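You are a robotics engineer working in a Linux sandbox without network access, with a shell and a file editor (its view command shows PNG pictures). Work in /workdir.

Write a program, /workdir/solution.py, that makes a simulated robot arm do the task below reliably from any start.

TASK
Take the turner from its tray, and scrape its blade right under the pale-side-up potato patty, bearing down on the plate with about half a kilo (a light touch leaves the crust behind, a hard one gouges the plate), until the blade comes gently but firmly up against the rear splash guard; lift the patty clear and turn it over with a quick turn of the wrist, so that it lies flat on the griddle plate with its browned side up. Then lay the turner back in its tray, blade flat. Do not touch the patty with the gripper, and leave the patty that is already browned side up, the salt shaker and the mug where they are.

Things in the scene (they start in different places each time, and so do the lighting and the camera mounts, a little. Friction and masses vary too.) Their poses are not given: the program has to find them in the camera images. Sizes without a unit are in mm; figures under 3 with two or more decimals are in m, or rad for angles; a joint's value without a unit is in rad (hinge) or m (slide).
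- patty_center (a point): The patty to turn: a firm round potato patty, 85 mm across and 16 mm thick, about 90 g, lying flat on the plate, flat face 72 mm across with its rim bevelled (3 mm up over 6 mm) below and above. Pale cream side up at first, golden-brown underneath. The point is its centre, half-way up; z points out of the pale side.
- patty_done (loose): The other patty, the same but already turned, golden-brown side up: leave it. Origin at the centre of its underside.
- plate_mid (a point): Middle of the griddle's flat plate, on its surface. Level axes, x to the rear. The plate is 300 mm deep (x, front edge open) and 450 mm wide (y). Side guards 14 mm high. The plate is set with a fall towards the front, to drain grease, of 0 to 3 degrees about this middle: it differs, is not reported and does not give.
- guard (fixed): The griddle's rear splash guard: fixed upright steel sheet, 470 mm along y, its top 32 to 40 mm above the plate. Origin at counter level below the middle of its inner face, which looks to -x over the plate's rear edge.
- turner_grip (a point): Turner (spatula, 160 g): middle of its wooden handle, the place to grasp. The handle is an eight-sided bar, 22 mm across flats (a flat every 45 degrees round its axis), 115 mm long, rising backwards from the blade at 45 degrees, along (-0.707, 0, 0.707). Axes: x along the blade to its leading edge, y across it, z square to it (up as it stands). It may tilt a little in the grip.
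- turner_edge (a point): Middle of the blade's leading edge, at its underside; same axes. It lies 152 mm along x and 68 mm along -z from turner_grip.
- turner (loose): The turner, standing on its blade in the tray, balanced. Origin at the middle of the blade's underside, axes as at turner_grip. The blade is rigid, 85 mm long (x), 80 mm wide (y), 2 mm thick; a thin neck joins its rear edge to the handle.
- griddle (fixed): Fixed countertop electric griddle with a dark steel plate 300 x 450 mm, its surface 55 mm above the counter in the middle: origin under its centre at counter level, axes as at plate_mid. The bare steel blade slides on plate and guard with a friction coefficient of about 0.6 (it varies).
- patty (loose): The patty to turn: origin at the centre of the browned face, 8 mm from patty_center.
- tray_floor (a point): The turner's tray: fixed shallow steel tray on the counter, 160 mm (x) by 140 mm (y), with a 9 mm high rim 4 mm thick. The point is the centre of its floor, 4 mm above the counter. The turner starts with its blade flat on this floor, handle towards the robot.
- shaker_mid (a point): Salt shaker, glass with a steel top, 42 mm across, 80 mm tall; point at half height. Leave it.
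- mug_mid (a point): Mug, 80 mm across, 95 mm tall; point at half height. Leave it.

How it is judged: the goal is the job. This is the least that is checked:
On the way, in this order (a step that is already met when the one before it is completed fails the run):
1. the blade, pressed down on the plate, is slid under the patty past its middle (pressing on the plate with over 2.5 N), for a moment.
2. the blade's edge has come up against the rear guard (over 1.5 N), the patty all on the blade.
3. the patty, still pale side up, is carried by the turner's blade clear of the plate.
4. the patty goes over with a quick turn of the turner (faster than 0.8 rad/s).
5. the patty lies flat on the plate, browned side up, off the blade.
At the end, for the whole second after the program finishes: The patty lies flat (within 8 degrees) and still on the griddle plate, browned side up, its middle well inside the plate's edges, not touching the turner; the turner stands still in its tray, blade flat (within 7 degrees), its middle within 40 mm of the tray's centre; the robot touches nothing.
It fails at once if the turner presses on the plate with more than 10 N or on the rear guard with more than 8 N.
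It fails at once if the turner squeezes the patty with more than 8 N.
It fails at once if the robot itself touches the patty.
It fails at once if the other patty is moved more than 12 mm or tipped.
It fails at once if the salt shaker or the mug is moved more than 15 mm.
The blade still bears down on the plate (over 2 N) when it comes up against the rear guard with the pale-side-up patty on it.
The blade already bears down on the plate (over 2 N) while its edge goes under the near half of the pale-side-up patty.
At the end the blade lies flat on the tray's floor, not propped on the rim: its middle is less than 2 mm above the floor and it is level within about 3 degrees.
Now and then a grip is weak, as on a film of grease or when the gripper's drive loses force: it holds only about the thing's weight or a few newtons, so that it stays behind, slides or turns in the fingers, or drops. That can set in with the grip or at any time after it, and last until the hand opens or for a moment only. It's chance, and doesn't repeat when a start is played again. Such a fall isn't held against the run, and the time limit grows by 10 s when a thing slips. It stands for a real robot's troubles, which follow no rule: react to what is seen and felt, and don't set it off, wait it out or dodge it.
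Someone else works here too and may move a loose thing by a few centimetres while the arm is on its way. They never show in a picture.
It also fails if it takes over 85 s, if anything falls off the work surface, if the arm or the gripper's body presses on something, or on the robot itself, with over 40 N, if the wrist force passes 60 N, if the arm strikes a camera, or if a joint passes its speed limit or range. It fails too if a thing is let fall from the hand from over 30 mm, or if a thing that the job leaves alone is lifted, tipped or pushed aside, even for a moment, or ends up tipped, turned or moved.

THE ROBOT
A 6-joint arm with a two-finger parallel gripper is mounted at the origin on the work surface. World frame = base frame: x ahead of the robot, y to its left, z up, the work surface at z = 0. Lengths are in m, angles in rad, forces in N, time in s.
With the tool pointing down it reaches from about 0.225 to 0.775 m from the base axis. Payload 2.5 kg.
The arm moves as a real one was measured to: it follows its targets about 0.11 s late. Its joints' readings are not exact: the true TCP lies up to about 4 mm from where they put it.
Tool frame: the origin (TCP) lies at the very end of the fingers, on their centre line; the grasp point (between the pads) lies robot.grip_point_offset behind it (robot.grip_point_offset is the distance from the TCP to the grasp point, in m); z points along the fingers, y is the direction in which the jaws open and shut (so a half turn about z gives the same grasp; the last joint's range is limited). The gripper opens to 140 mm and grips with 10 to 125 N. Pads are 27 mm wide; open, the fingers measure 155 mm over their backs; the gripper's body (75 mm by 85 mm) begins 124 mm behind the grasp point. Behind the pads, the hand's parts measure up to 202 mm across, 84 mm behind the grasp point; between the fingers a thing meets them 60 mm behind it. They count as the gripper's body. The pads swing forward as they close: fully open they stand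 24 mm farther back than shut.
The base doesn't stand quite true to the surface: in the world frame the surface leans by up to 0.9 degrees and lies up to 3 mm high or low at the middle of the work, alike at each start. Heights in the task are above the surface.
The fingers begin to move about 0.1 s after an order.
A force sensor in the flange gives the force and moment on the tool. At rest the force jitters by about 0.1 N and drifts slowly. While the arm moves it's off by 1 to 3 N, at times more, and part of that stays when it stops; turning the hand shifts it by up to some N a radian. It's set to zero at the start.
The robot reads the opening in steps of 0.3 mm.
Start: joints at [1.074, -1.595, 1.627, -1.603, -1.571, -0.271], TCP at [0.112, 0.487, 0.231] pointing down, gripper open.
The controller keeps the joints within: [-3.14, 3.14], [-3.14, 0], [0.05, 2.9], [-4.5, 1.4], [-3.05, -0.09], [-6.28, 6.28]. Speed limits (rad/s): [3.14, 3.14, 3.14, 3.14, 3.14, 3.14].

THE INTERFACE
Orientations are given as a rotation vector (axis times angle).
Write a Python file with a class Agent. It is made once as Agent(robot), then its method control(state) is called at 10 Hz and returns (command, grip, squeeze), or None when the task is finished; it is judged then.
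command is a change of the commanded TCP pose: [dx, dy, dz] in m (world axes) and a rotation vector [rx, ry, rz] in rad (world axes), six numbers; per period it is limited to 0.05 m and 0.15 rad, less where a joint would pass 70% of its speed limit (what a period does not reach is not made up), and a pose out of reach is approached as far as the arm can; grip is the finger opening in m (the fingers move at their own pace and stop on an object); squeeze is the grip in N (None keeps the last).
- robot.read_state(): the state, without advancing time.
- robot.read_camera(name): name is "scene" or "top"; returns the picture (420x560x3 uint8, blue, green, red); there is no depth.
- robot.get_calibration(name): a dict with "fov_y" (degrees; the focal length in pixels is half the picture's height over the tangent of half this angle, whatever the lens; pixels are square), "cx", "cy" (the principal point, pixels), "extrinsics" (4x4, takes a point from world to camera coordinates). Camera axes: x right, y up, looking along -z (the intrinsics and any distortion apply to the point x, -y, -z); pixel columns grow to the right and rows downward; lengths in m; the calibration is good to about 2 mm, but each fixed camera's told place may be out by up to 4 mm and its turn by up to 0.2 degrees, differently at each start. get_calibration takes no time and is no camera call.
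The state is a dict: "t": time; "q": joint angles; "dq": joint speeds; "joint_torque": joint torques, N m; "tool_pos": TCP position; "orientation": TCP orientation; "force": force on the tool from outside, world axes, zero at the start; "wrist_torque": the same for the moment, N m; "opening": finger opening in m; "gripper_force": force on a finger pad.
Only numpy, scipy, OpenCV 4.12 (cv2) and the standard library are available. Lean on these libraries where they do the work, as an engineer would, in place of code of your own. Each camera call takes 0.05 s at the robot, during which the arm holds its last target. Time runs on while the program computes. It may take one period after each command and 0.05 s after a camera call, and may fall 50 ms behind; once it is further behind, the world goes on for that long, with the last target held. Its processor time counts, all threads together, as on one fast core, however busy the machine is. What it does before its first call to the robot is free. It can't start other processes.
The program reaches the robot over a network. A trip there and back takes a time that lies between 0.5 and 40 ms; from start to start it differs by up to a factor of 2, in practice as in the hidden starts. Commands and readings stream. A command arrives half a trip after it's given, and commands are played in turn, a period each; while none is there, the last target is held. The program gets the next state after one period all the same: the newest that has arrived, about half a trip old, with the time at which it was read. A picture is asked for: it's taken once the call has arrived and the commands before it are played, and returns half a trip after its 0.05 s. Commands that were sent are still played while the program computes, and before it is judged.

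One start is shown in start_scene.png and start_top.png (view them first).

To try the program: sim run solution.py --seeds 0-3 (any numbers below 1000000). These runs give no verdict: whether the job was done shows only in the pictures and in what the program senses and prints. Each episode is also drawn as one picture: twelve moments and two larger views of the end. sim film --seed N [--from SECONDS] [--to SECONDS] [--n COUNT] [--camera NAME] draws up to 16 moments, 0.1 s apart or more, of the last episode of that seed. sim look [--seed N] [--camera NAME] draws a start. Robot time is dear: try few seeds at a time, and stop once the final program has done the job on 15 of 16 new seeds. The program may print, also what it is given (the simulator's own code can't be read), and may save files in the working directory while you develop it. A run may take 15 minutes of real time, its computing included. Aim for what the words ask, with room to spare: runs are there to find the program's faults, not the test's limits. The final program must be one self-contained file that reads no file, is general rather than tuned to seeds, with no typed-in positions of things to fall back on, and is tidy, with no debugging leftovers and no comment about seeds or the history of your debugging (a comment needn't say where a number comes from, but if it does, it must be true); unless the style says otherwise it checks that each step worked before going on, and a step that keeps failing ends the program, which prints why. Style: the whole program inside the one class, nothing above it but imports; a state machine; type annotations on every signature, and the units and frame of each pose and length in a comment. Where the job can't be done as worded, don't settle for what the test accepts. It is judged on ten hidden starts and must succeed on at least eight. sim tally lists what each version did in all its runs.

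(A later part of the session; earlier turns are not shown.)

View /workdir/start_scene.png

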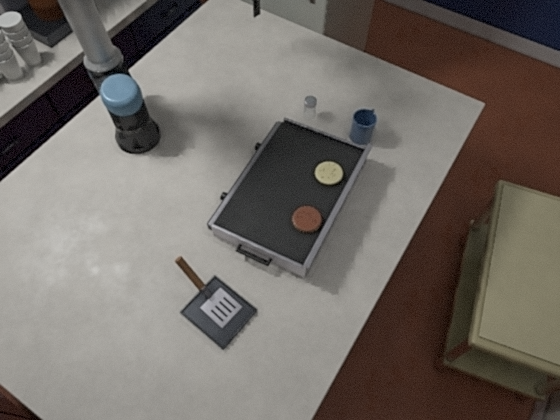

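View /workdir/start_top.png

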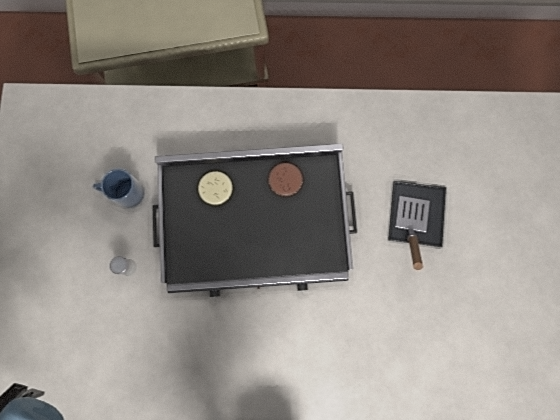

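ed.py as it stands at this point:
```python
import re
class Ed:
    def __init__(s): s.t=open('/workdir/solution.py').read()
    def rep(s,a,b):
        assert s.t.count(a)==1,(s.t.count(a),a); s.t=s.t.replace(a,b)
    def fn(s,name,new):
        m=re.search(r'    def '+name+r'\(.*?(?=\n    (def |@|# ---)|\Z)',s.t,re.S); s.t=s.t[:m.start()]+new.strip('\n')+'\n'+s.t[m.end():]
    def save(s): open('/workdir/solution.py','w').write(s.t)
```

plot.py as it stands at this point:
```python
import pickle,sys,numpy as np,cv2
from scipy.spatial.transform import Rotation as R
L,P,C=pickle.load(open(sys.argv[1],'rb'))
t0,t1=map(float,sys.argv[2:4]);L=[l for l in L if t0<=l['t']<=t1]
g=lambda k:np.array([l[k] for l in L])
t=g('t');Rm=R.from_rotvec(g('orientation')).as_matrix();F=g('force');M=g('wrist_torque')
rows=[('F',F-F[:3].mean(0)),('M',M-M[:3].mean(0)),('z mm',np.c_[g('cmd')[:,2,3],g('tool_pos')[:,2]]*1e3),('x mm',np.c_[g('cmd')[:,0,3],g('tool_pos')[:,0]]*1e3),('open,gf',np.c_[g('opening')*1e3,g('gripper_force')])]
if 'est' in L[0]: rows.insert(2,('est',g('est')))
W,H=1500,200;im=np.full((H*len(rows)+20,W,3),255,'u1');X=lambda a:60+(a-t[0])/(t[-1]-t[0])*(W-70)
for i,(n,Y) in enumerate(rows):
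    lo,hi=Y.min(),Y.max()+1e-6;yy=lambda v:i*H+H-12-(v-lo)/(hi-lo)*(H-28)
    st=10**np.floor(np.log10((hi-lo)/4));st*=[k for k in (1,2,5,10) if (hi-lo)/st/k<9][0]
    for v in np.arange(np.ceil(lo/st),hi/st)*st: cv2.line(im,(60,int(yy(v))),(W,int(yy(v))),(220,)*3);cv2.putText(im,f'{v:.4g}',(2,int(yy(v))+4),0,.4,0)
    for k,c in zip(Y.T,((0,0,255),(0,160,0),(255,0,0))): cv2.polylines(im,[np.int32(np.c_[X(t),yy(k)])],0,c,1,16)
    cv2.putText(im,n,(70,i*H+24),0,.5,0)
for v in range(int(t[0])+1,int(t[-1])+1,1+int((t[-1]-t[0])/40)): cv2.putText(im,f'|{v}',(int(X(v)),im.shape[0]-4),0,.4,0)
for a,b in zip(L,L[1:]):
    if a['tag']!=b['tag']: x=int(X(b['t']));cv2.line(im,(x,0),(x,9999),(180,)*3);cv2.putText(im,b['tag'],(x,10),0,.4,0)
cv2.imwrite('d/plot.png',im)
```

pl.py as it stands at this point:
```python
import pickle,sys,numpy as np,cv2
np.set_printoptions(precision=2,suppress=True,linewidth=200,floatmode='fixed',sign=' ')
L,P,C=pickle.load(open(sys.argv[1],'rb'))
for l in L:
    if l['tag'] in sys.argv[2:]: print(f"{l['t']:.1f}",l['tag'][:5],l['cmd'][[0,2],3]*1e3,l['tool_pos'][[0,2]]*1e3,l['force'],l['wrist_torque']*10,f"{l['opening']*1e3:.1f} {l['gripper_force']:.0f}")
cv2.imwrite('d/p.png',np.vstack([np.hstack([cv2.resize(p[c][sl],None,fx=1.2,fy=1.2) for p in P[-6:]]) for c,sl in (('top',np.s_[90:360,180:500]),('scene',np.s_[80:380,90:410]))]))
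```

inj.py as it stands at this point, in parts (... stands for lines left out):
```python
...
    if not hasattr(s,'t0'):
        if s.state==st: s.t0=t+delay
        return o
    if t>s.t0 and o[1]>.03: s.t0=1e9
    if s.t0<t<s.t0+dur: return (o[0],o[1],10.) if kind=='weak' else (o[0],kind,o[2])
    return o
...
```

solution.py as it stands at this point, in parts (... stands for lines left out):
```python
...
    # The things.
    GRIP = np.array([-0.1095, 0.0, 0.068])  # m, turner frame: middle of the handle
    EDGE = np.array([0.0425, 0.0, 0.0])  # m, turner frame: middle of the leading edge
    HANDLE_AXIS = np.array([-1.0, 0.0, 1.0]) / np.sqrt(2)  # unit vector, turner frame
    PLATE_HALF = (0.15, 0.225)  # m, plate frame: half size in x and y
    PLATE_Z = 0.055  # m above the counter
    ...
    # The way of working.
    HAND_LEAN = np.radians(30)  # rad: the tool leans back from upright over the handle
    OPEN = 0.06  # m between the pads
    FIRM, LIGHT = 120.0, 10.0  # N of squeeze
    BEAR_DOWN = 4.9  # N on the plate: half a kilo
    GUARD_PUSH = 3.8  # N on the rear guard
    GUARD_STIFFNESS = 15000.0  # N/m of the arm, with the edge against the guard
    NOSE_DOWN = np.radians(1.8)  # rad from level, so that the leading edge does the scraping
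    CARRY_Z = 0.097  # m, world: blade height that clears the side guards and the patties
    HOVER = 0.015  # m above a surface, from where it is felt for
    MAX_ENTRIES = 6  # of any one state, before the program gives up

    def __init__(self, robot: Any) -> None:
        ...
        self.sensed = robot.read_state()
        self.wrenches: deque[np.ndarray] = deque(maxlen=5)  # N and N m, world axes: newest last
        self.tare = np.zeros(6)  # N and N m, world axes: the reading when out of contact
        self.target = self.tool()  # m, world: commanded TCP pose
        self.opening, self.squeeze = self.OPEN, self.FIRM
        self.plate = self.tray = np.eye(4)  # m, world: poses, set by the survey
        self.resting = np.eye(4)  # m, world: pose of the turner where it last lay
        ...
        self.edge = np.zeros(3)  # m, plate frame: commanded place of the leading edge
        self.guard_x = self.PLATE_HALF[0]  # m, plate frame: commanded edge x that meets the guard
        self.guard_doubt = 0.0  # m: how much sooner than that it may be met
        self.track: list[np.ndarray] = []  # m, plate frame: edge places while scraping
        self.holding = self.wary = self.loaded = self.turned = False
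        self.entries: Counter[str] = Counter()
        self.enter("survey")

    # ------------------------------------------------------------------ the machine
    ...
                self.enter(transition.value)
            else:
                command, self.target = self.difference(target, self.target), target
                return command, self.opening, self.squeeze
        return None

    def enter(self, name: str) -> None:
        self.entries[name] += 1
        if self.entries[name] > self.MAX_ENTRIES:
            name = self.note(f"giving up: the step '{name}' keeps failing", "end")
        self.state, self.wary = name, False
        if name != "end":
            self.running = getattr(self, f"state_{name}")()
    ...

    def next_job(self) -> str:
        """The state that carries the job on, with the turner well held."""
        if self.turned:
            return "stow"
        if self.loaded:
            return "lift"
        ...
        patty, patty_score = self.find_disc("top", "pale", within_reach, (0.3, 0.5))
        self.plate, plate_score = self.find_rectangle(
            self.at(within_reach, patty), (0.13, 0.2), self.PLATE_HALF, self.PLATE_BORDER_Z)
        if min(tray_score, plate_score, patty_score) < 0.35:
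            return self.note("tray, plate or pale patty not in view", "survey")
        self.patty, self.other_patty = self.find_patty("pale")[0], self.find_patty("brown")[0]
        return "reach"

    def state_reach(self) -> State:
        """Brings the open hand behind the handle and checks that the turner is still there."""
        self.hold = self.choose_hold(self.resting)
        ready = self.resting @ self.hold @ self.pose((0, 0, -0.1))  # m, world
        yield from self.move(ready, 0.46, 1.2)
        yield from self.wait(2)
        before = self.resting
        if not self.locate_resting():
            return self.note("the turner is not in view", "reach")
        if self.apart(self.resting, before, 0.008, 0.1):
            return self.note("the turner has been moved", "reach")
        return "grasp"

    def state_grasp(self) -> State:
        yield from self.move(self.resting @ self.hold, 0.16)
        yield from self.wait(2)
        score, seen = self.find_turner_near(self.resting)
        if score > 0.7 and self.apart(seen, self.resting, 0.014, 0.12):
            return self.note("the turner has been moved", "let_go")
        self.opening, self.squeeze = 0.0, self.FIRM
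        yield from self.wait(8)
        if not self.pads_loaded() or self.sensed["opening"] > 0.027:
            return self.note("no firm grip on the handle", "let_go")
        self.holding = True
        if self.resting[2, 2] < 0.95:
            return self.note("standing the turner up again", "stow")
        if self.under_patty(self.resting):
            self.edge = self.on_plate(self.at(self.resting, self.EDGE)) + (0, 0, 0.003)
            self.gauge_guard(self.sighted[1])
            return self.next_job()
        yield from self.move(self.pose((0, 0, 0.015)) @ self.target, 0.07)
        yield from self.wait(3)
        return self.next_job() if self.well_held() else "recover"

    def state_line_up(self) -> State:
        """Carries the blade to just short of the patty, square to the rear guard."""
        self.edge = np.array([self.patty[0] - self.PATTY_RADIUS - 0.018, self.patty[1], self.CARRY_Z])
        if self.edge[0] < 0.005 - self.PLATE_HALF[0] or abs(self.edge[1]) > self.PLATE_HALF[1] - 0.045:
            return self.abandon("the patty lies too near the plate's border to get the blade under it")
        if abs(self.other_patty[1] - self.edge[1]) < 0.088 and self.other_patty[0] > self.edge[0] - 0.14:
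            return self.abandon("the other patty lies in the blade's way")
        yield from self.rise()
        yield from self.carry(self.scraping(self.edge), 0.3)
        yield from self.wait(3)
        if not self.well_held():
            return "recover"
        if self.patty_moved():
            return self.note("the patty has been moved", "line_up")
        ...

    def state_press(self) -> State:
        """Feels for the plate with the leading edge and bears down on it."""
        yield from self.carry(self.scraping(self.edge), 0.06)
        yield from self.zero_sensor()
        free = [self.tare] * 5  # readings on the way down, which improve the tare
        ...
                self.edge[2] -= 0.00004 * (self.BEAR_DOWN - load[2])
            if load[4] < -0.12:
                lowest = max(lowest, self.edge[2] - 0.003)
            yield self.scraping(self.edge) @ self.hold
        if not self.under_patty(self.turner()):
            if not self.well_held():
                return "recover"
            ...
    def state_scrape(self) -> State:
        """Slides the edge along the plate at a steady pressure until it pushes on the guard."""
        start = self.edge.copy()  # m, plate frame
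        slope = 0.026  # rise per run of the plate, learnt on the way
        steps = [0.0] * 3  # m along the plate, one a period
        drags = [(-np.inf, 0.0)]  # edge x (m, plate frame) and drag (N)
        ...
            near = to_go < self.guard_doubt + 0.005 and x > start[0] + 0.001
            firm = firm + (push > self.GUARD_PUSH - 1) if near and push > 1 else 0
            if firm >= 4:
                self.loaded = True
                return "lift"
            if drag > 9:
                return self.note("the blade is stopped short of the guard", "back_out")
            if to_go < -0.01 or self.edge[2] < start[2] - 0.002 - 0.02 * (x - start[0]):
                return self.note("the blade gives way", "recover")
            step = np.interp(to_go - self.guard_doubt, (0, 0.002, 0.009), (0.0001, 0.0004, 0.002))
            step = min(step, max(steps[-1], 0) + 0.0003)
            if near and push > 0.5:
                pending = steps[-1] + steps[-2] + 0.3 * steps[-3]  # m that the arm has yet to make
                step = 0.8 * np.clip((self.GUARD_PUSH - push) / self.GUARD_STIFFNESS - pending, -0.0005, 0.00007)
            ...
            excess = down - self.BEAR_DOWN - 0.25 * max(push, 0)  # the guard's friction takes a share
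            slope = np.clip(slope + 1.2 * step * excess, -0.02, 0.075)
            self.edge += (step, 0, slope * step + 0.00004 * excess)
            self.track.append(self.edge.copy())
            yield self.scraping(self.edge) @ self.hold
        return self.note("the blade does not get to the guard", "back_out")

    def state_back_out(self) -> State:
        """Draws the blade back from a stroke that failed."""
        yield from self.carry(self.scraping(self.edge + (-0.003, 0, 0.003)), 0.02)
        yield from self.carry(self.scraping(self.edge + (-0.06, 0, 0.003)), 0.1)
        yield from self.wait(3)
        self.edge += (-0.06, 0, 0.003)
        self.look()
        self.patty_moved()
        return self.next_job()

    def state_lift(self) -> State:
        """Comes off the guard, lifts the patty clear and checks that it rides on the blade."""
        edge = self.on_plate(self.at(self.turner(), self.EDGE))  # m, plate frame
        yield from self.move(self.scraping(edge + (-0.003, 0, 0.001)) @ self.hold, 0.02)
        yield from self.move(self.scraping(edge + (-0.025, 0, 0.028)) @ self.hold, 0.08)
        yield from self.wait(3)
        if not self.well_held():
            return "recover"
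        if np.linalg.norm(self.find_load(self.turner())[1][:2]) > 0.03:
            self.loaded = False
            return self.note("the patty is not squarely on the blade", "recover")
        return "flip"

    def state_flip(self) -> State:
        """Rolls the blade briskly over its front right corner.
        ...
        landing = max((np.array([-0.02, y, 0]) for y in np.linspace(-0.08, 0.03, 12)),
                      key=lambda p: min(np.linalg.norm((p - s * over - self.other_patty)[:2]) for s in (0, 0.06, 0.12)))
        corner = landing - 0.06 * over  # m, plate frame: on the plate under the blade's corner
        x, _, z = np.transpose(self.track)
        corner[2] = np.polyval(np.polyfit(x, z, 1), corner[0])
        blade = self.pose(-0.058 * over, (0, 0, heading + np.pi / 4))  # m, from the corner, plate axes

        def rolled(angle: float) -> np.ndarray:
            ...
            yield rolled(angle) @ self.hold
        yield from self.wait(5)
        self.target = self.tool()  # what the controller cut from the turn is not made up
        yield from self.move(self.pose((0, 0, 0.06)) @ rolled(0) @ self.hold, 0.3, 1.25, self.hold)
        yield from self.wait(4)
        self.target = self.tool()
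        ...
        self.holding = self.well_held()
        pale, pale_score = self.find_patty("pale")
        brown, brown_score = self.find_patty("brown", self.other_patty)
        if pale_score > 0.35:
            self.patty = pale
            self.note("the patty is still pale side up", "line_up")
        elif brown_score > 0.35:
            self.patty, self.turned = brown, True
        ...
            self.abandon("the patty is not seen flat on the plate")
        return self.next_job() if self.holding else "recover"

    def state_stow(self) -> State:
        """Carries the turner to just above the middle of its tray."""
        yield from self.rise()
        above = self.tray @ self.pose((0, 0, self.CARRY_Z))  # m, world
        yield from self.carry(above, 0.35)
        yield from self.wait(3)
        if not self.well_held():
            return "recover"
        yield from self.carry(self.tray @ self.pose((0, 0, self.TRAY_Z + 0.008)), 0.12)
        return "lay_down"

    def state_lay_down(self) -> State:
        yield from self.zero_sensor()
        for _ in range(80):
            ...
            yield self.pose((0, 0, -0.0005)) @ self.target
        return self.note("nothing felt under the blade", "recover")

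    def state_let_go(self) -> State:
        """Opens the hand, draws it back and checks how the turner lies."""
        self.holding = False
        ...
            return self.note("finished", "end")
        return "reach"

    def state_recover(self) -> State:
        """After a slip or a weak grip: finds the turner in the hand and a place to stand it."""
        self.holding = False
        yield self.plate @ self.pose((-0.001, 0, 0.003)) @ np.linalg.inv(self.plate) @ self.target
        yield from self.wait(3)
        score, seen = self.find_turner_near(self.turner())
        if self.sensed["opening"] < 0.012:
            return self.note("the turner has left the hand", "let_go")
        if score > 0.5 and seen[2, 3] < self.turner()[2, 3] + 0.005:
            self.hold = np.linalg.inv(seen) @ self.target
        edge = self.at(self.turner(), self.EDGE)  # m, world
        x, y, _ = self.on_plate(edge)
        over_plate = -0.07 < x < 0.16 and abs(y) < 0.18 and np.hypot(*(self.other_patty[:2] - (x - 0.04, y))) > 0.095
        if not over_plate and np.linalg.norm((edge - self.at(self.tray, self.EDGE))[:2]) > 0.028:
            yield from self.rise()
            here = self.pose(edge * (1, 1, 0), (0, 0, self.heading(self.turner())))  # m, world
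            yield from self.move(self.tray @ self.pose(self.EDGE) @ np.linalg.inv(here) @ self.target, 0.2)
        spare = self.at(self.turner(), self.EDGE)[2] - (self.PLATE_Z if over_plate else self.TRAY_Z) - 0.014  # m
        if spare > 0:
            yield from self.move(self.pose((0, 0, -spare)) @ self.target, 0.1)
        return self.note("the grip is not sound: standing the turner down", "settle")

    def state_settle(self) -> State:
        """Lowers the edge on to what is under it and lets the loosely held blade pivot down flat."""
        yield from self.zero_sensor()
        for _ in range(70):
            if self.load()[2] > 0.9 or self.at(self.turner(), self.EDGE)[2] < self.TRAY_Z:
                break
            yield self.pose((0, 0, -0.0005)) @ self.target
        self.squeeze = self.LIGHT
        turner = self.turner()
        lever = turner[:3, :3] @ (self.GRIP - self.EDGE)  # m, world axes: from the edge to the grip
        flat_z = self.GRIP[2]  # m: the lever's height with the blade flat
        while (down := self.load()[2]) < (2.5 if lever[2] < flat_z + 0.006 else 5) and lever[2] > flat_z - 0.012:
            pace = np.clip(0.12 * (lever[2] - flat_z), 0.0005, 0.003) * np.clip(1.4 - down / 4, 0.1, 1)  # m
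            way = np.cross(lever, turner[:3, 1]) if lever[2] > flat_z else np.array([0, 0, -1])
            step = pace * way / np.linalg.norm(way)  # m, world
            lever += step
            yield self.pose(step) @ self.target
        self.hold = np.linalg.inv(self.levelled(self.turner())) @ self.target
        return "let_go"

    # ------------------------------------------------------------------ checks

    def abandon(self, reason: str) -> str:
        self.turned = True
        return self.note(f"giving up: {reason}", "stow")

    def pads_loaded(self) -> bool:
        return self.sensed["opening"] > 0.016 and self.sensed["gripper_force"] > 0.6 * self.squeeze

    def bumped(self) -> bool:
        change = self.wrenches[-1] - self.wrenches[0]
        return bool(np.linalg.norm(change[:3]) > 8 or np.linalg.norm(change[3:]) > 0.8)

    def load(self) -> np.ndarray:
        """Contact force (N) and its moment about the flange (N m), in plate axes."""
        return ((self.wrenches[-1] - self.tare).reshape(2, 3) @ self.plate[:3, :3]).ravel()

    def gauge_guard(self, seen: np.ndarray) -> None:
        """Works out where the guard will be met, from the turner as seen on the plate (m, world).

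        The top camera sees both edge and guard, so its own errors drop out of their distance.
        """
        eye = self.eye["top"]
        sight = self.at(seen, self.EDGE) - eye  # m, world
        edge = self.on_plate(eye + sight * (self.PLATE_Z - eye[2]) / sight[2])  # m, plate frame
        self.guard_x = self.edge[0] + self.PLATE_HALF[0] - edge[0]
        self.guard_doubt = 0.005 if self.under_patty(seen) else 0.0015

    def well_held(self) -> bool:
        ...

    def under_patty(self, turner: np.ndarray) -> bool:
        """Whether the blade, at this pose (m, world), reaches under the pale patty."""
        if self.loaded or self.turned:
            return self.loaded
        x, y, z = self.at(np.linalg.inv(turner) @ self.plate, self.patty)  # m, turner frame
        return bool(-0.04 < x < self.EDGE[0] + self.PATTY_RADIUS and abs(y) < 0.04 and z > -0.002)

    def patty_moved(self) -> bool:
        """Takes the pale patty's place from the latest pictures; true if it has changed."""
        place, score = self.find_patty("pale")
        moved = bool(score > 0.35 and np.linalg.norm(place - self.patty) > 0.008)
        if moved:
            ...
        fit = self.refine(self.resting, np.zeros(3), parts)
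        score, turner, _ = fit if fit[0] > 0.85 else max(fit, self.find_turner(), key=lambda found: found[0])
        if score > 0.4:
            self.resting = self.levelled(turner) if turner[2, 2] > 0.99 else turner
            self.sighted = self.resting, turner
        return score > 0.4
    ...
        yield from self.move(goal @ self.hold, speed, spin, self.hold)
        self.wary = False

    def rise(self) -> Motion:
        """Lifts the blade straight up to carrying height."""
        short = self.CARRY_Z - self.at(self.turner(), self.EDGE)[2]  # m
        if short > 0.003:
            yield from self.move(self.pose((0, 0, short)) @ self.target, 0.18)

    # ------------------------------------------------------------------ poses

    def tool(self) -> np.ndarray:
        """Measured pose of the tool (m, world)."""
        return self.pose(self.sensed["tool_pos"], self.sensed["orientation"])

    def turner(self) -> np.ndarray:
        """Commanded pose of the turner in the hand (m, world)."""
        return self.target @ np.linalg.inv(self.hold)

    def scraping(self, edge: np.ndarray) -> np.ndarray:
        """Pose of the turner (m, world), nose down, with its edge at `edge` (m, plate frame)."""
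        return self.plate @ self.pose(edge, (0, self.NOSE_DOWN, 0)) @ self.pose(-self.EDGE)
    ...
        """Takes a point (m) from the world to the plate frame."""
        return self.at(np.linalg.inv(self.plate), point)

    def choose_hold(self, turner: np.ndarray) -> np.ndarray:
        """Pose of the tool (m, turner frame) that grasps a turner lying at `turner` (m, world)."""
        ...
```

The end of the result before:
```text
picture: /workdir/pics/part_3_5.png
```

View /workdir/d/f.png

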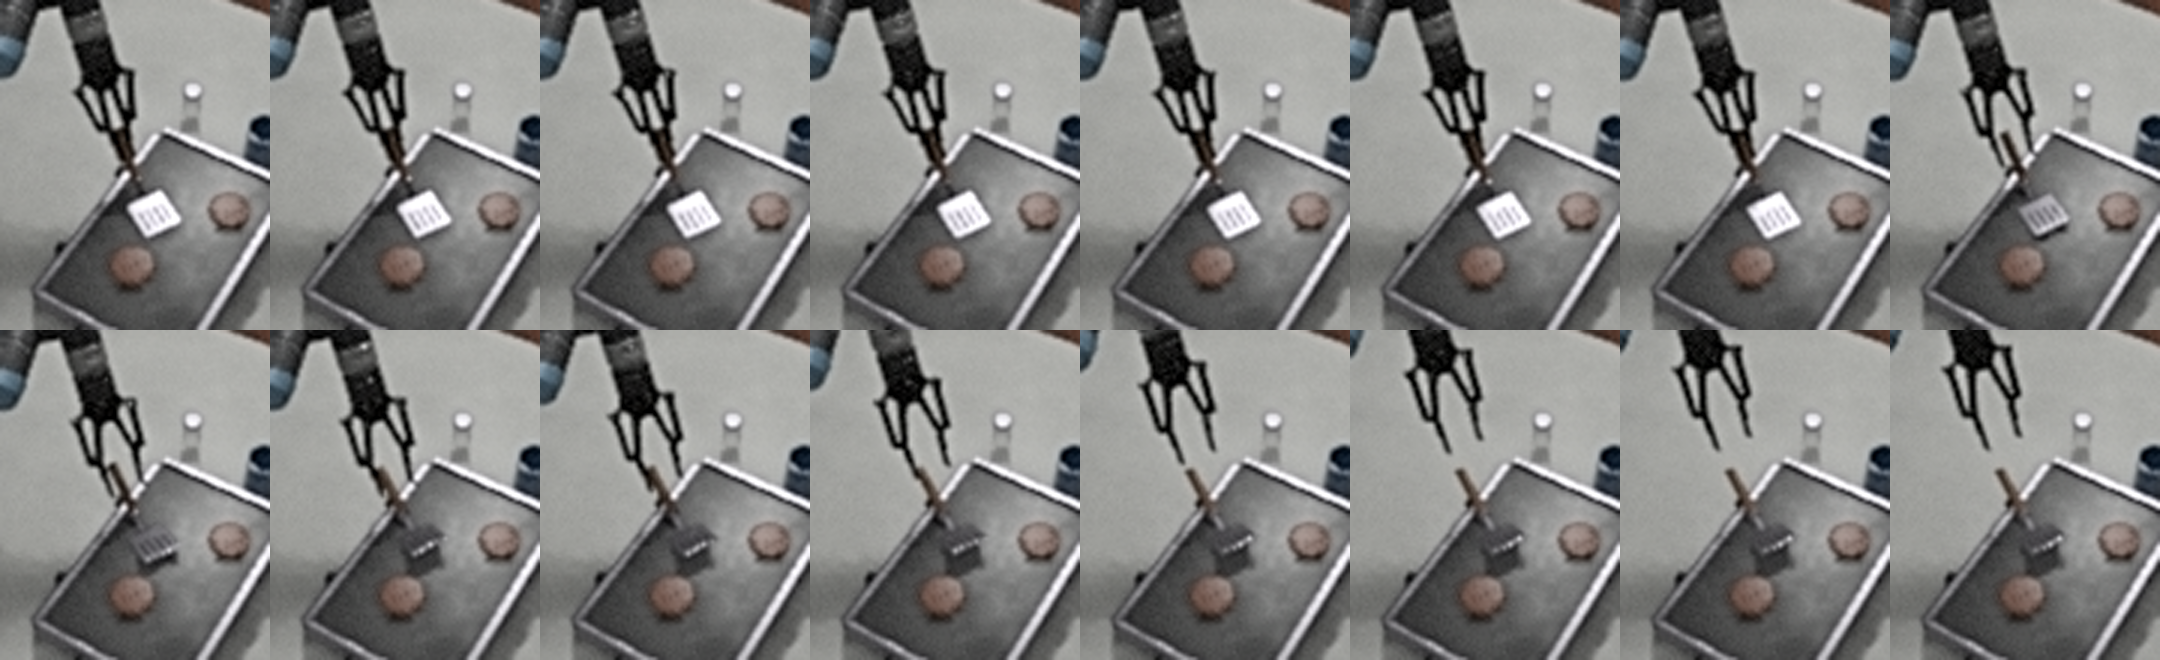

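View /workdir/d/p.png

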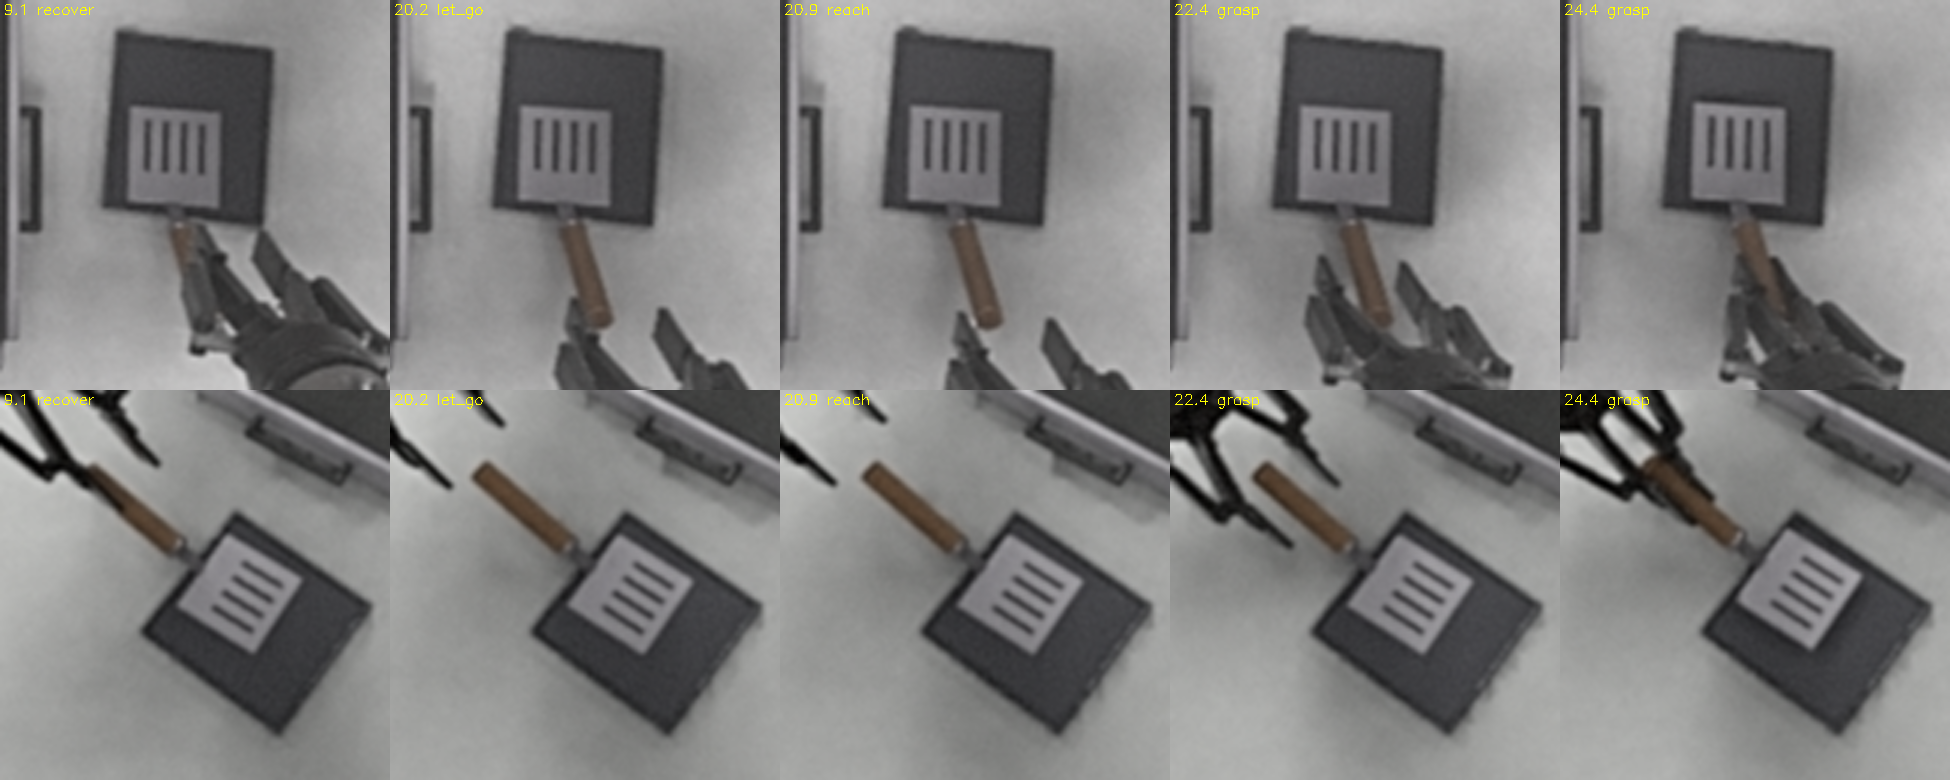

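```bash
cd /workdir; python3 - <<'E'
from ed import *
import re
e=Ed()
e.rep("    FIRM, LIGHT = 120.0, 10.0  # N of squeeze\n","    SQUEEZE = 120.0  # N\n")
e.rep("MAX_ENTRIES = 6","MAX_ENTRIES = 8")
e.rep("    MAX_ENTRIES","    PATTY_SEEN = 0.25  # least score of a patty that is taken as found\n    MAX_ENTRIES")
e.rep("self.opening, self.squeeze = self.OPEN, self.FIRM","self.opening = self.OPEN  # m: commanded")
e.rep("return command, self.opening, self.squeeze","return command, self.opening, self.SQUEEZE")
e.rep("> 0.6 * self.squeeze","> 0.5 * self.SQUEEZE")
e.rep("        self.track: list[np.ndarray] = []  # m, plate frame: edge places while scraping\n","        self.slope = 0.026  # rise per run of the plate towards the guard, until it has been felt\n        self.floor = 0.0  # m, world: height of what the turner is being stood on\n        self.failure = \"\"  # why the patty has been given up\n")
e.rep("            self.track.append(self.edge.copy())\n","")
e.rep("slope = 0.026  # rise per run of the plate, learnt","slope = self.slope  # rise per run of the plate, learnt")
e.rep('''                self.loaded = True
''','''                if x - start[0] > 0.05:
                    self.slope = (self.edge[2] - start[2]) / (x - start[0])
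                self.loaded = True
''')
e.rep('''            step = min(step, max(steps[-1], 0) + 0.0003)
''','''            easing = np.interp(down - self.BEAR_DOWN, (0.6, 2), (0.0018, 0.0004))
            step = min(step, easing, max(steps[-1], 0) + 0.0003)
''')
e.rep("            yield self.scraping(self.edge) @ self.hold\n        return self.note(\"the blade does not get","            self.patty[0] = max(self.patty[0], x - self.PATTY_RADIUS)\n            yield self.scraping(self.edge) @ self.hold\n        return self.note(\"the blade does not get")
e.rep('''        x, _, z = np.transpose(self.track)
        corner[2] = np.polyval(np.polyfit(x, z, 1), corner[0])
''','''        corner[2] = self.edge[2] + self.slope * (corner[0] - self.edge[0])
''')
e.rep("self.pose((0, 0, 0.06)) @ rolled(0)","self.pose((0, 0, 0.08)) @ rolled(0)")
e.rep("        if self.turned:\n            return \"stow\"","        if self.turned or self.failure:\n            return \"stow\"")
e.rep("if self.loaded or self.turned:","if self.loaded or self.turned or self.failure:")
e.rep("if min(tray_score, plate_score, patty_score) < 0.35:","if min(tray_score, plate_score) < 0.3 or patty_score < self.PATTY_SEEN:")
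e.t=e.t.replace("score > 0.35","score > self.PATTY_SEEN")
e.rep("yield from self.carry(self.scraping(self.edge), 0.06)","yield from self.move(self.scraping(self.edge) @ self.hold, 0.06)")
e.fn('abandon','''
    def abandon(self, reason: str) -> str:
        """Gives the patty up; the turner is still put away."""
        self.failure = reason
        return self.note(f"giving up: {reason}", "stow")
''')
e.fn('state_reach','''
    def state_reach(self) -> State:
        """Brings the open hand behind the handle and checks that the turner is still there."""
        hold = self.choose_hold(self.resting)
        if hold is None:
            return self.note("giving up: the turner lies so that it cannot be stood up again", "end")
        self.hold = hold
        ready = self.resting @ hold @ self.pose((0, 0, -0.1))  # m, world
        if self.entries["reach"] > 1 and self.apart(ready, self.target, 0.06, 0.5):
            for pose in (self.target, ready):  # over the top of the handle
                yield from self.move(self.pose((0, 0, max(0, 0.21 - pose[2, 3]))) @ pose, 0.3, 1.0)
        yield from self.move(ready, 0.46, 1.2)
        yield from self.wait(3)
        if self.apart(self.tool(), ready, 0.012, 0.04):
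            self.target = self.tool()
            return self.note("the arm has not got to the turner", "reach")
        before = self.resting
        if not self.locate_resting():
            return self.note("the turner is not in view", "search")
        if self.apart(self.resting, before, 0.008, 0.1):
            return self.note("the turner has been moved", "reach")
        return "grasp"

    def state_search(self) -> State:
        """Takes the arm back to where it started, out of the cameras' way, and looks again."""
        yield from self.move(self.pose((0, 0, self.home[2, 3] - self.target[2, 3])) @ self.target, 0.3)
        yield from self.move(self.home, 0.46, 1.2)
        yield from self.wait(3)
        return "reach" if self.locate_resting() else self.note("giving up: the turner is lost", "end")
''')
e.rep("self.target = self.tool()  # m, world: commanded TCP pose","self.home = self.target = self.tool()  # m, world: the first and the latest commanded tool pose")
e.fn('state_grasp','''
    def state_grasp(self) -> State:
        """Closes the hand on the handle and checks that the turner comes up with it."""
        standing = self.stands(self.resting)
        if standing:
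            yield from self.move(self.resting @ self.hold, 0.16)
            yield from self.wait(2)
        else:  # the handle lies low, so the fingertips feel their way
            yield from self.move(self.resting @ self.hold @ self.pose((0, 0, -0.02)), 0.12)
            yield from self.zero_sensor()
            for _ in range(30):
                if np.linalg.norm(self.load()[:3]) > 4:
                    yield self.target @ self.pose((0, 0, -0.003))
                    break
                yield self.target @ self.pose((0, 0, 0.02 / 30))
        score, seen = self.find_turner_near(self.resting)
        if score > 0.7 and not self.loaded and self.apart(seen, self.resting, 0.014, 0.15):
            return self.note("the turner has been moved", "let_go")
        self.opening = 0.0
        yield from self.wait(6)
        if not self.pads_loaded() or self.sensed["opening"] > 0.027:
            return self.note("no firm grip on the handle", "let_go")
        self.holding = True
        if not standing:
            return self.note("standing the turner up again", "stow")
        if self.under_patty(self.resting):
            self.edge = self.on_plate(self.at(self.resting, self.EDGE)) + (0, 0, 0.003)
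            self.gauge_guard(self.sighted[1])
            return self.next_job()
        yield from self.move(self.pose((0, 0, 0.015)) @ self.target, 0.07)
        yield from self.wait(3)
        return self.next_job() if self.well_held() else "recover"
''')
e.fn('state_back_out','''
    def state_back_out(self) -> State:
        """Draws the blade back from a stroke that failed."""
        for shift, speed in (((-0.002, 0, 0.004), 0.02), ((-0.05, 0, 0), 0.1)):  # m, plate frame; m/s
            self.edge += shift
            yield from self.move(self.scraping(self.edge) @ self.hold, speed)
        yield from self.wait(3)
        self.look()
        self.patty_moved()
        return self.next_job()
''')
e.fn('state_lift','''
    def state_lift(self) -> State:
        """Comes off the guard, lifts the patty clear and checks that it rides on the blade."""
        yield from self.move(self.shifted((-0.002, 0, 0.002)), 0.02)
        yield from self.move(self.shifted((-0.02, 0, 0.026)), 0.08)
        yield from self.wait(3)
        held = self.well_held()
        if np.linalg.norm(self.find_load(self.turner())[1][:2]) > 0.045:
            self.loaded = False
            self.patty_moved()
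            return self.note("the patty is not on the blade", "recover")
        return "flip" if held else "recover"
''')
e.fn('state_stow','''
    def state_stow(self) -> State:
        """Carries the turner to above the middle of its tray."""
        yield from self.rise()
        yield from self.carry(self.tray @ self.pose((0, 0, self.CARRY_Z)), 0.35)
        yield from self.wait(3)
        self.floor = self.TRAY_Z
        return "settle" if self.well_held() else "recover"
''')
e.fn('state_lay_down','XX');e.rep("XX\n\n","")
e.fn('state_settle','XX');e.rep("XX\n\n","")
e.fn('state_let_go','''
    def state_settle(self) -> State:
        """Lowers the blade until it touches, eases the grip, and lets the blade pivot down flat.

        The turner is only just balanced: let go while on its edge, it would rock over backwards.
        """
        spare = self.lowest() - self.floor - 0.012  # m
        if spare > 0:
            yield from self.move(self.shifted((0, 0, -spare)), 0.12)
        yield from self.zero_sensor()
        turner = self.turner()  # m, world
        lever = turner[:3, :3] @ (self.GRIP - self.EDGE)  # m, world axes: from the edge to the grip
        touched = False
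        for _ in range(200):
            load = self.load()
            high = lever[2] - self.GRIP[2]  # m that the grip has to sink for the blade to lie flat
            if touched and load[2] > (2.2 if high < 0.008 else 5):
                return "let_go"
            if not touched and (load[2] > 1.8 or np.linalg.norm(load[3:]) > 0.09):
                touched = True
                yield self.shifted((0, 0, 0.0005))  # takes back what the arm has yet to make
                yield from self.ease_grip()
            elif high > 0.002 and (touched or self.lowest() < self.floor):
                way = np.cross(lever, turner[:3, 1])
                pace = np.clip(0.12 * high, 0.0004, 0.005) * np.clip(1.4 - load[2] / 4, 0.1, 1)  # m
                step = pace * way / np.linalg.norm(way)  # m, world: on the arc about the edge
                lever += step
                yield self.pose(step) @ self.target
            else:
                yield self.shifted((0, 0, -0.00025 if touched else -0.00045))
        return self.note("giving up: nothing is felt under the blade", "end")

    def state_let_go(self) -> State:
        """Opens the hand, draws it back and checks how the turner lies."""
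        if self.previous == "settle":
            self.resting = self.levelled(self.turner())
        self.holding, self.opening = False, self.OPEN
        yield from self.wait(4)
        yield from self.move(self.target @ self.pose((0, 0, -0.1)), 0.2)
        yield from self.wait(2)
        if not self.locate_resting():
            return self.note("the turner is not in view", "search")
        in_tray = np.linalg.inv(self.tray) @ self.sighted[1]  # m, tray frame
        if (self.turned or self.failure) and self.stands(in_tray) and np.hypot(*in_tray[:2, 3]) < 0.02:
            return self.note(f"stopped: {self.failure}" if self.failure else "finished", "end")
        return "reach"
''')
e.rep("        self.state, self.wary = name, False","        self.previous, self.state, self.wary = self.state, name, False")
e.rep('        self.enter("survey")','        self.previous = self.state = ""\n        self.enter("survey")')
e.fn('state_recover','''
    def state_recover(self) -> State:
        """After a slip, a weak grip or a bump: finds the turner in the hand and a place to stand it."""
        self.holding = False
        yield self.shifted((-0.001, 0, 0.003))
        yield from self.wait(3)
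        expected = self.turner()  # m, world
        score, seen = self.find_turner_near(expected)
        yield self.target
        if self.sensed["opening"] < 0.012:
            return self.note("the turner has left the hand", "let_go")
        if score > 0.6 and seen[2, 3] < expected[2, 3] + 0.008:
            self.hold = np.linalg.inv(seen) @ self.target
        edge = self.at(self.turner(), self.EDGE)  # m, world
        # m, world: the turner's pose, were it laid flat behind its edge at counter level
        flat = self.pose(edge * (1, 1, 0), (0, 0, self.heading(self.turner()))) @ self.pose(-self.EDGE)
        if self.under_patty(expected) or self.room_on_plate(flat):
            self.floor = self.PLATE_Z + self.slope * self.on_plate(edge)[0]
        else:
            self.floor = self.TRAY_Z
            if self.apart(flat, self.tray, 0.027, 0.25):
                yield from self.rise()
                yield from self.move(self.tray @ np.linalg.inv(flat) @ self.target, 0.25)
                return self.note("the grip is not sound: back to the tray", "recover")
        if score <= 0.6:  # the blade may hang lower than thought, so the whole way down is felt
            self.floor = max(self.floor, self.lowest())
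        return self.note("the grip is not sound: standing the turner down", "settle")
''')
e.rep("    def patty_moved(",'''    def room_on_plate(self, flat: np.ndarray) -> bool:
        """Whether a level blade at this pose (m, world) is over the plate and clear of both patties."""
        blade = np.linalg.inv(self.plate) @ flat  # m, plate frame
        corners = np.array([self.at(blade, corner) for corner in self.CORNERS])  # m, plate frame
        patties = np.array([self.at(np.linalg.inv(blade), p) for p in (self.patty, self.other_patty)])  # m, turner frame
        gaps = np.linalg.norm(np.maximum(abs(patties) - self.CORNERS[0], 0)[:, :2], axis=1) - self.PATTY_RADIUS  # m
        return bool(np.all(abs(corners[:, :2]) < np.subtract(self.PLATE_HALF, 0.005)) and gaps.min() > 0.006)

    def stands(self, turner: np.ndarray) -> bool:
        """Whether a turner at this pose (m, any level frame) stands on its blade."""
        return bool(turner[2, 2] > np.cos(np.radians(6)))

    def patty_moved(''')
e.rep("    HANDLE_AXIS =","    CORNERS = np.array(list(product((0.0425, -0.0425), (0.04, -0.04), (0.0,))))  # m, turner frame: the blade's\n    HANDLE_AXIS =")
e.rep("if turner[2, 2] > 0.99 else turner","if self.stands(turner) else turner")
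e.rep('''        """Takes the pale patty's place from the latest pictures; true if it has changed."""
''','''        """Takes the patties' places from the latest pictures; true if the pale one's has changed."""
        place, score = self.find_patty("brown")
        if score > 2 * self.PATTY_SEEN:
            self.other_patty = place
''')
e.fn('rise','''
    def rise(self) -> Motion:
        """Lifts the blade straight up to carrying height."""
        short = self.CARRY_Z - self.lowest()  # m
        if short > 0.003:
            yield from self.move(self.shifted((0, 0, short)), 0.18)

    def ease_grip(self) -> Motion:
        """Widens the jaws by a hair until the handle can pivot between the pads."""
        self.holding = False
        opening = self.sensed["opening"]  # m
        while self.sensed["gripper_force"] > 40 and opening < self.OPEN:
            self.opening = opening = opening + 0.0001
            yield self.target
''')
e.rep("    def scraping(",'''    def shifted(self, shift: ArrayLike) -> np.ndarray:
        """Commanded pose of the tool (m, world) after a shift (m, plate axes)."""
        return self.pose(self.plate[:3, :3] @ shift) @ self.target

    def lowest(self) -> float:
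        """Commanded height (m, world) of the blade's lowest corner."""
        return min(self.at(self.turner(), corner)[2] for corner in self.CORNERS)

    def scraping(''')
e.rep("self.move(self.pose((0, 0, 0.015)) @ self.target","self.move(self.shifted((0, 0, 0.015))")
e.rep("self.move(self.pose((0, 0, self.home[2, 3] - self.target[2, 3])) @ self.target","self.move(self.shifted((0, 0, self.home[2, 3] - self.target[2, 3]))")
e.fn('choose_hold','''
    def choose_hold(self, turner: np.ndarray) -> np.ndarray | None:
        """Pose of the tool (m, turner frame) that grasps a turner lying at `turner` (m, world)."""
        def hold(roll: float, lean: float, depth: float) -> np.ndarray:
            """On the flats `roll` (rad) round the handle, the fingertips `depth` (m) past its axis."""
            pads = self.pose(self.GRIP + 0.008 * self.HANDLE_AXIS, roll * self.HANDLE_AXIS)
            return pads @ self.pose(rotvec=(0, -lean, 0)) @ self.pose((0, 0, -depth), (np.pi, 0, 0))

        def merit(candidate: np.ndarray) -> float:
            """High for level jaws and a tool (m, turner frame) that is steep now and once it stands."""
            now = turner @ candidate
            return min(-now[2, 2], 0.9) - abs(now[2, 1]) - 0.5 * candidate[2, 2]

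        if self.stands(turner):
            return hold(0, self.HAND_LEAN, self.robot.grip_point_offset)
        best = max((hold(roll, lean, 0.008) for roll in np.radians(np.arange(-90, 91, 45))
                    for lean in np.radians(np.arange(-40, 31, 10))), key=merit)
        return best if -(turner @ best)[2, 2] > 0.6 and -best[2, 2] > 0.3 else None
''')
e.save()
E
sed -i "s/if t>s.t0 and o\[1\]>.03/if t>s.t0 and o[1]>.05/" inj.py
python3 inj.py "{'693c':('line_up',2.6,.35,.0219)}"; sim run dev.py --seeds 3; python3 plot.py d/693c.pkl 9 22;  python3 pl.py d/693c.pkl settle let_go | tail -40 | head -30
```

View /workdir/d/plot.png

```text
seed 3: ran (62.78 s, 1.47 s of it while the program computed)
  peaks (forces smoothed over 0.04 s; joint_speed as a share of its limit): {'wrist_N': 8.56, 'joint_speed': 0.57}
  printed:
      5.8 grasp 0.97 [-0.6 -0.6 -0.6] [-0.4  0.6  0.1]
      7.5 grasp 0.97 [-0.1 -0.7  0.3] [-0.7  0.3 -0.1]
      10.7 recover 0.96 [-33.   -0.1 -37.6] [ 0.4 17.3 -0.3]
    11.0 s: the grip is not sound: standing the turner down
      17.9 grasp 0.97 [ 0.5 -0.6  1.3] [ 0.5 -2.6  0.2]
      19.6 grasp 0.97 [-0.3  0.1  0.5] [-0.  -0.5 -0.1]
      20.9 line_up 0.96 [0.2 0.6 0.2] [-0.1 -1.2  0.2]
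      28.6 press 0.97 [ 1.  -0.4  1. ] [ 0.1 -1.3  0.2]
      43.0 lift 1.00 [-1.9 -0.  -3. ] [-0.   1.6  0. ]
      45.1 flip 1.00 [-2.9  0.  -4.5] [-0.   2.4 -0. ]
      50.4 inspect 0.96 [-1.4 -0.1  0.1] [ 1.8 -2.5 -0.2]
      52.9 stow 0.96 [ 1.6 -1.7  2.6] [-0.1 -0.4 -0.3]
    61.3 s: finished
    693c survey@0.0 reach@0.1 grasp@4.2 line_up@7.5 recover@10.3 settle@11.0 let_go@13.2 reach@14.9 grasp@16.3 line_up@19.6 press@20.9 scrape@28.6 lift@41.3 flip@43.0 inspect@50.2 stow@50.4 settle@52.9 let_go@59.6 end@61.3
      N 3.1..5.9 dragmax 8.5 past guard 1.3 z0 47.8 z1 52.6 patty [-28.2 -94.7] other [89.1 88.7] tray [ 2.7 -1.5  4.9]
      wedge 2.0 max 2.3 push [1.3 2.4 1.2 0.9 1.8 2.5 2.5 2.2 2.6 3.  2.6 2.5 3.1 3.2 2.5 2.8] Fz [5.2 5.4 4.6 4.9]
seed 3 drawn, picture: /workdir/pics/film_28_3.png
1 run
57.3 settl [ 497.32   63.03] [ 497.33   64.04] [ 0.44 -1.43 -1.55] [-1.79 13.28 -0.34] 20.3 119
57.4 settl [ 497.32   62.58] [ 497.33   63.59] [ 0.45 -1.56 -1.31] [-1.75 13.32 -0.37] 20.3 119
57.5 settl [ 497.32   62.13] [ 497.33   63.15] [ 0.48 -1.86 -1.68] [-1.76 13.27 -0.40] 20.3 119
57.6 settl [ 497.32   61.68] [ 497.33   62.69] [ 0.66 -1.61 -1.44] [-1.74 13.16 -0.34] 20.3 119
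57.7 settl [ 497.32   61.23] [ 497.33   62.24] [ 0.51 -1.93 -1.08] [-1.80 13.31 -0.36] 20.3 119
57.8 settl [ 497.32   60.78] [ 497.33   61.80] [ 0.40 -1.58 -1.33] [-1.81 13.29 -0.33] 20.3 119
57.9 settl [ 497.32   60.33] [ 497.34   61.35] [ 0.83 -1.82 -1.34] [-1.78 13.27 -0.39] 20.3 119
58.0 settl [ 497.32   59.88] [ 497.34   60.89] [ 0.29 -1.52 -1.50] [-1.72 13.19 -0.41] 20.3 119
58.1 settl [ 497.32   59.43] [ 497.33   60.45] [ 0.31 -2.07 -1.09] [-1.78 13.15 -0.38] 20.3 119
58.2 settl [ 497.32   58.98] [ 497.33   59.99] [-0.05 -1.60 -1.26] [-1.73 13.19 -0.40] 20.3 119
58.3 settl [ 497.32   58.53] [ 497.33   59.55] [ 0.18 -1.76 -1.00] [-1.68 13.08 -0.31] 20.3 119
58.4 settl [ 497.32   59.03] [ 497.37   59.19] [-1.25 -1.21  1.05] [  0.40  13.04   1.05] 20.3 119
58.5 settl [ 497.32   59.03] [ 497.40   58.98] [-2.07 -0.91  2.03] [  1.54  12.42   1.81] 20.3 119
58.6 settl [ 497.32   59.03] [ 497.39   59.15] [-0.85 -1.37  0.32] [  0.17  12.33   0.93] 20.3 119
58.7 settl [ 497.32   59.03] [ 497.39   59.21] [-0.07 -1.33 -0.74] [-0.70 11.92  0.24] 20.7 90
58.8 settl [ 497.32   59.03] [ 497.40   59.18] [-0.48 -1.36 -0.86] [-1.32 11.55 -0.13] 21.0 59
58.9 settl [ 497.32   59.03] [ 497.40   59.18] [-0.26 -1.42 -0.53] [-1.25 11.50 -0.17] 21.0 55
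59.0 settl [ 497.32   59.03] [ 497.40   59.18] [-0.12 -1.78 -0.90] [-1.34 11.52 -0.19] 21.4 51
59.1 settl [ 497.32   59.03] [ 497.41   59.18] [-0.35 -1.49 -1.15] [-1.33 11.51 -0.27] 21.4 47
59.2 settl [ 497.32   59.03] [ 497.41   59.17] [-0.13 -1.70 -0.90] [-1.34 11.55 -0.23] 21.4 43
59.3 settl [ 497.32   58.78] [ 497.40   59.17] [ 0.03 -1.56 -0.77] [-1.43 11.34 -0.31] 21.4 39
59.4 settl [ 497.32   58.53] [ 497.41   59.14] [-0.25 -1.44 -0.90] [-1.41 11.48 -0.18] 21.4 35
59.5 settl [ 497.32   58.28] [ 497.42   59.00] [-0.83 -1.66  0.17] [-0.68 11.20  0.29] 21.4 35
59.6 let_g [ 497.32   58.28] [ 497.43   58.84] [-1.33 -0.87  1.67] [  0.67  11.39   1.10] 21.4 35
59.7 let_g [ 497.32   58.28] [ 497.44   58.70] [-2.88 -0.58  2.99] [  2.04  11.55   2.03] 21.4 35
59.8 let_g [ 497.32   58.28] [ 497.46   58.57] [-0.40 -1.68  0.29] [-1.25  9.54 -0.36] 39.7 0
59.9 let_g [ 497.32   58.28] [ 497.47   58.54] [-0.19 -1.52  0.31] [-1.13  9.56 -0.30] 59.7 0
60.0 let_g [ 496.87   59.05] [ 497.47   58.54] [ 0.06 -1.21 -0.12] [-1.21  9.52 -0.31] 60.0 0
60.1 let_g [ 494.97   62.35] [ 497.41   58.61] [-0.19 -1.35  0.01] [-1.27  9.55 -0.31] 60.0 0
60.2 let_g [ 490.82   69.57] [ 496.88   59.44] [-0.58 -1.31 -0.87] [-1.24  9.59 -0.24] 60.0 0
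```

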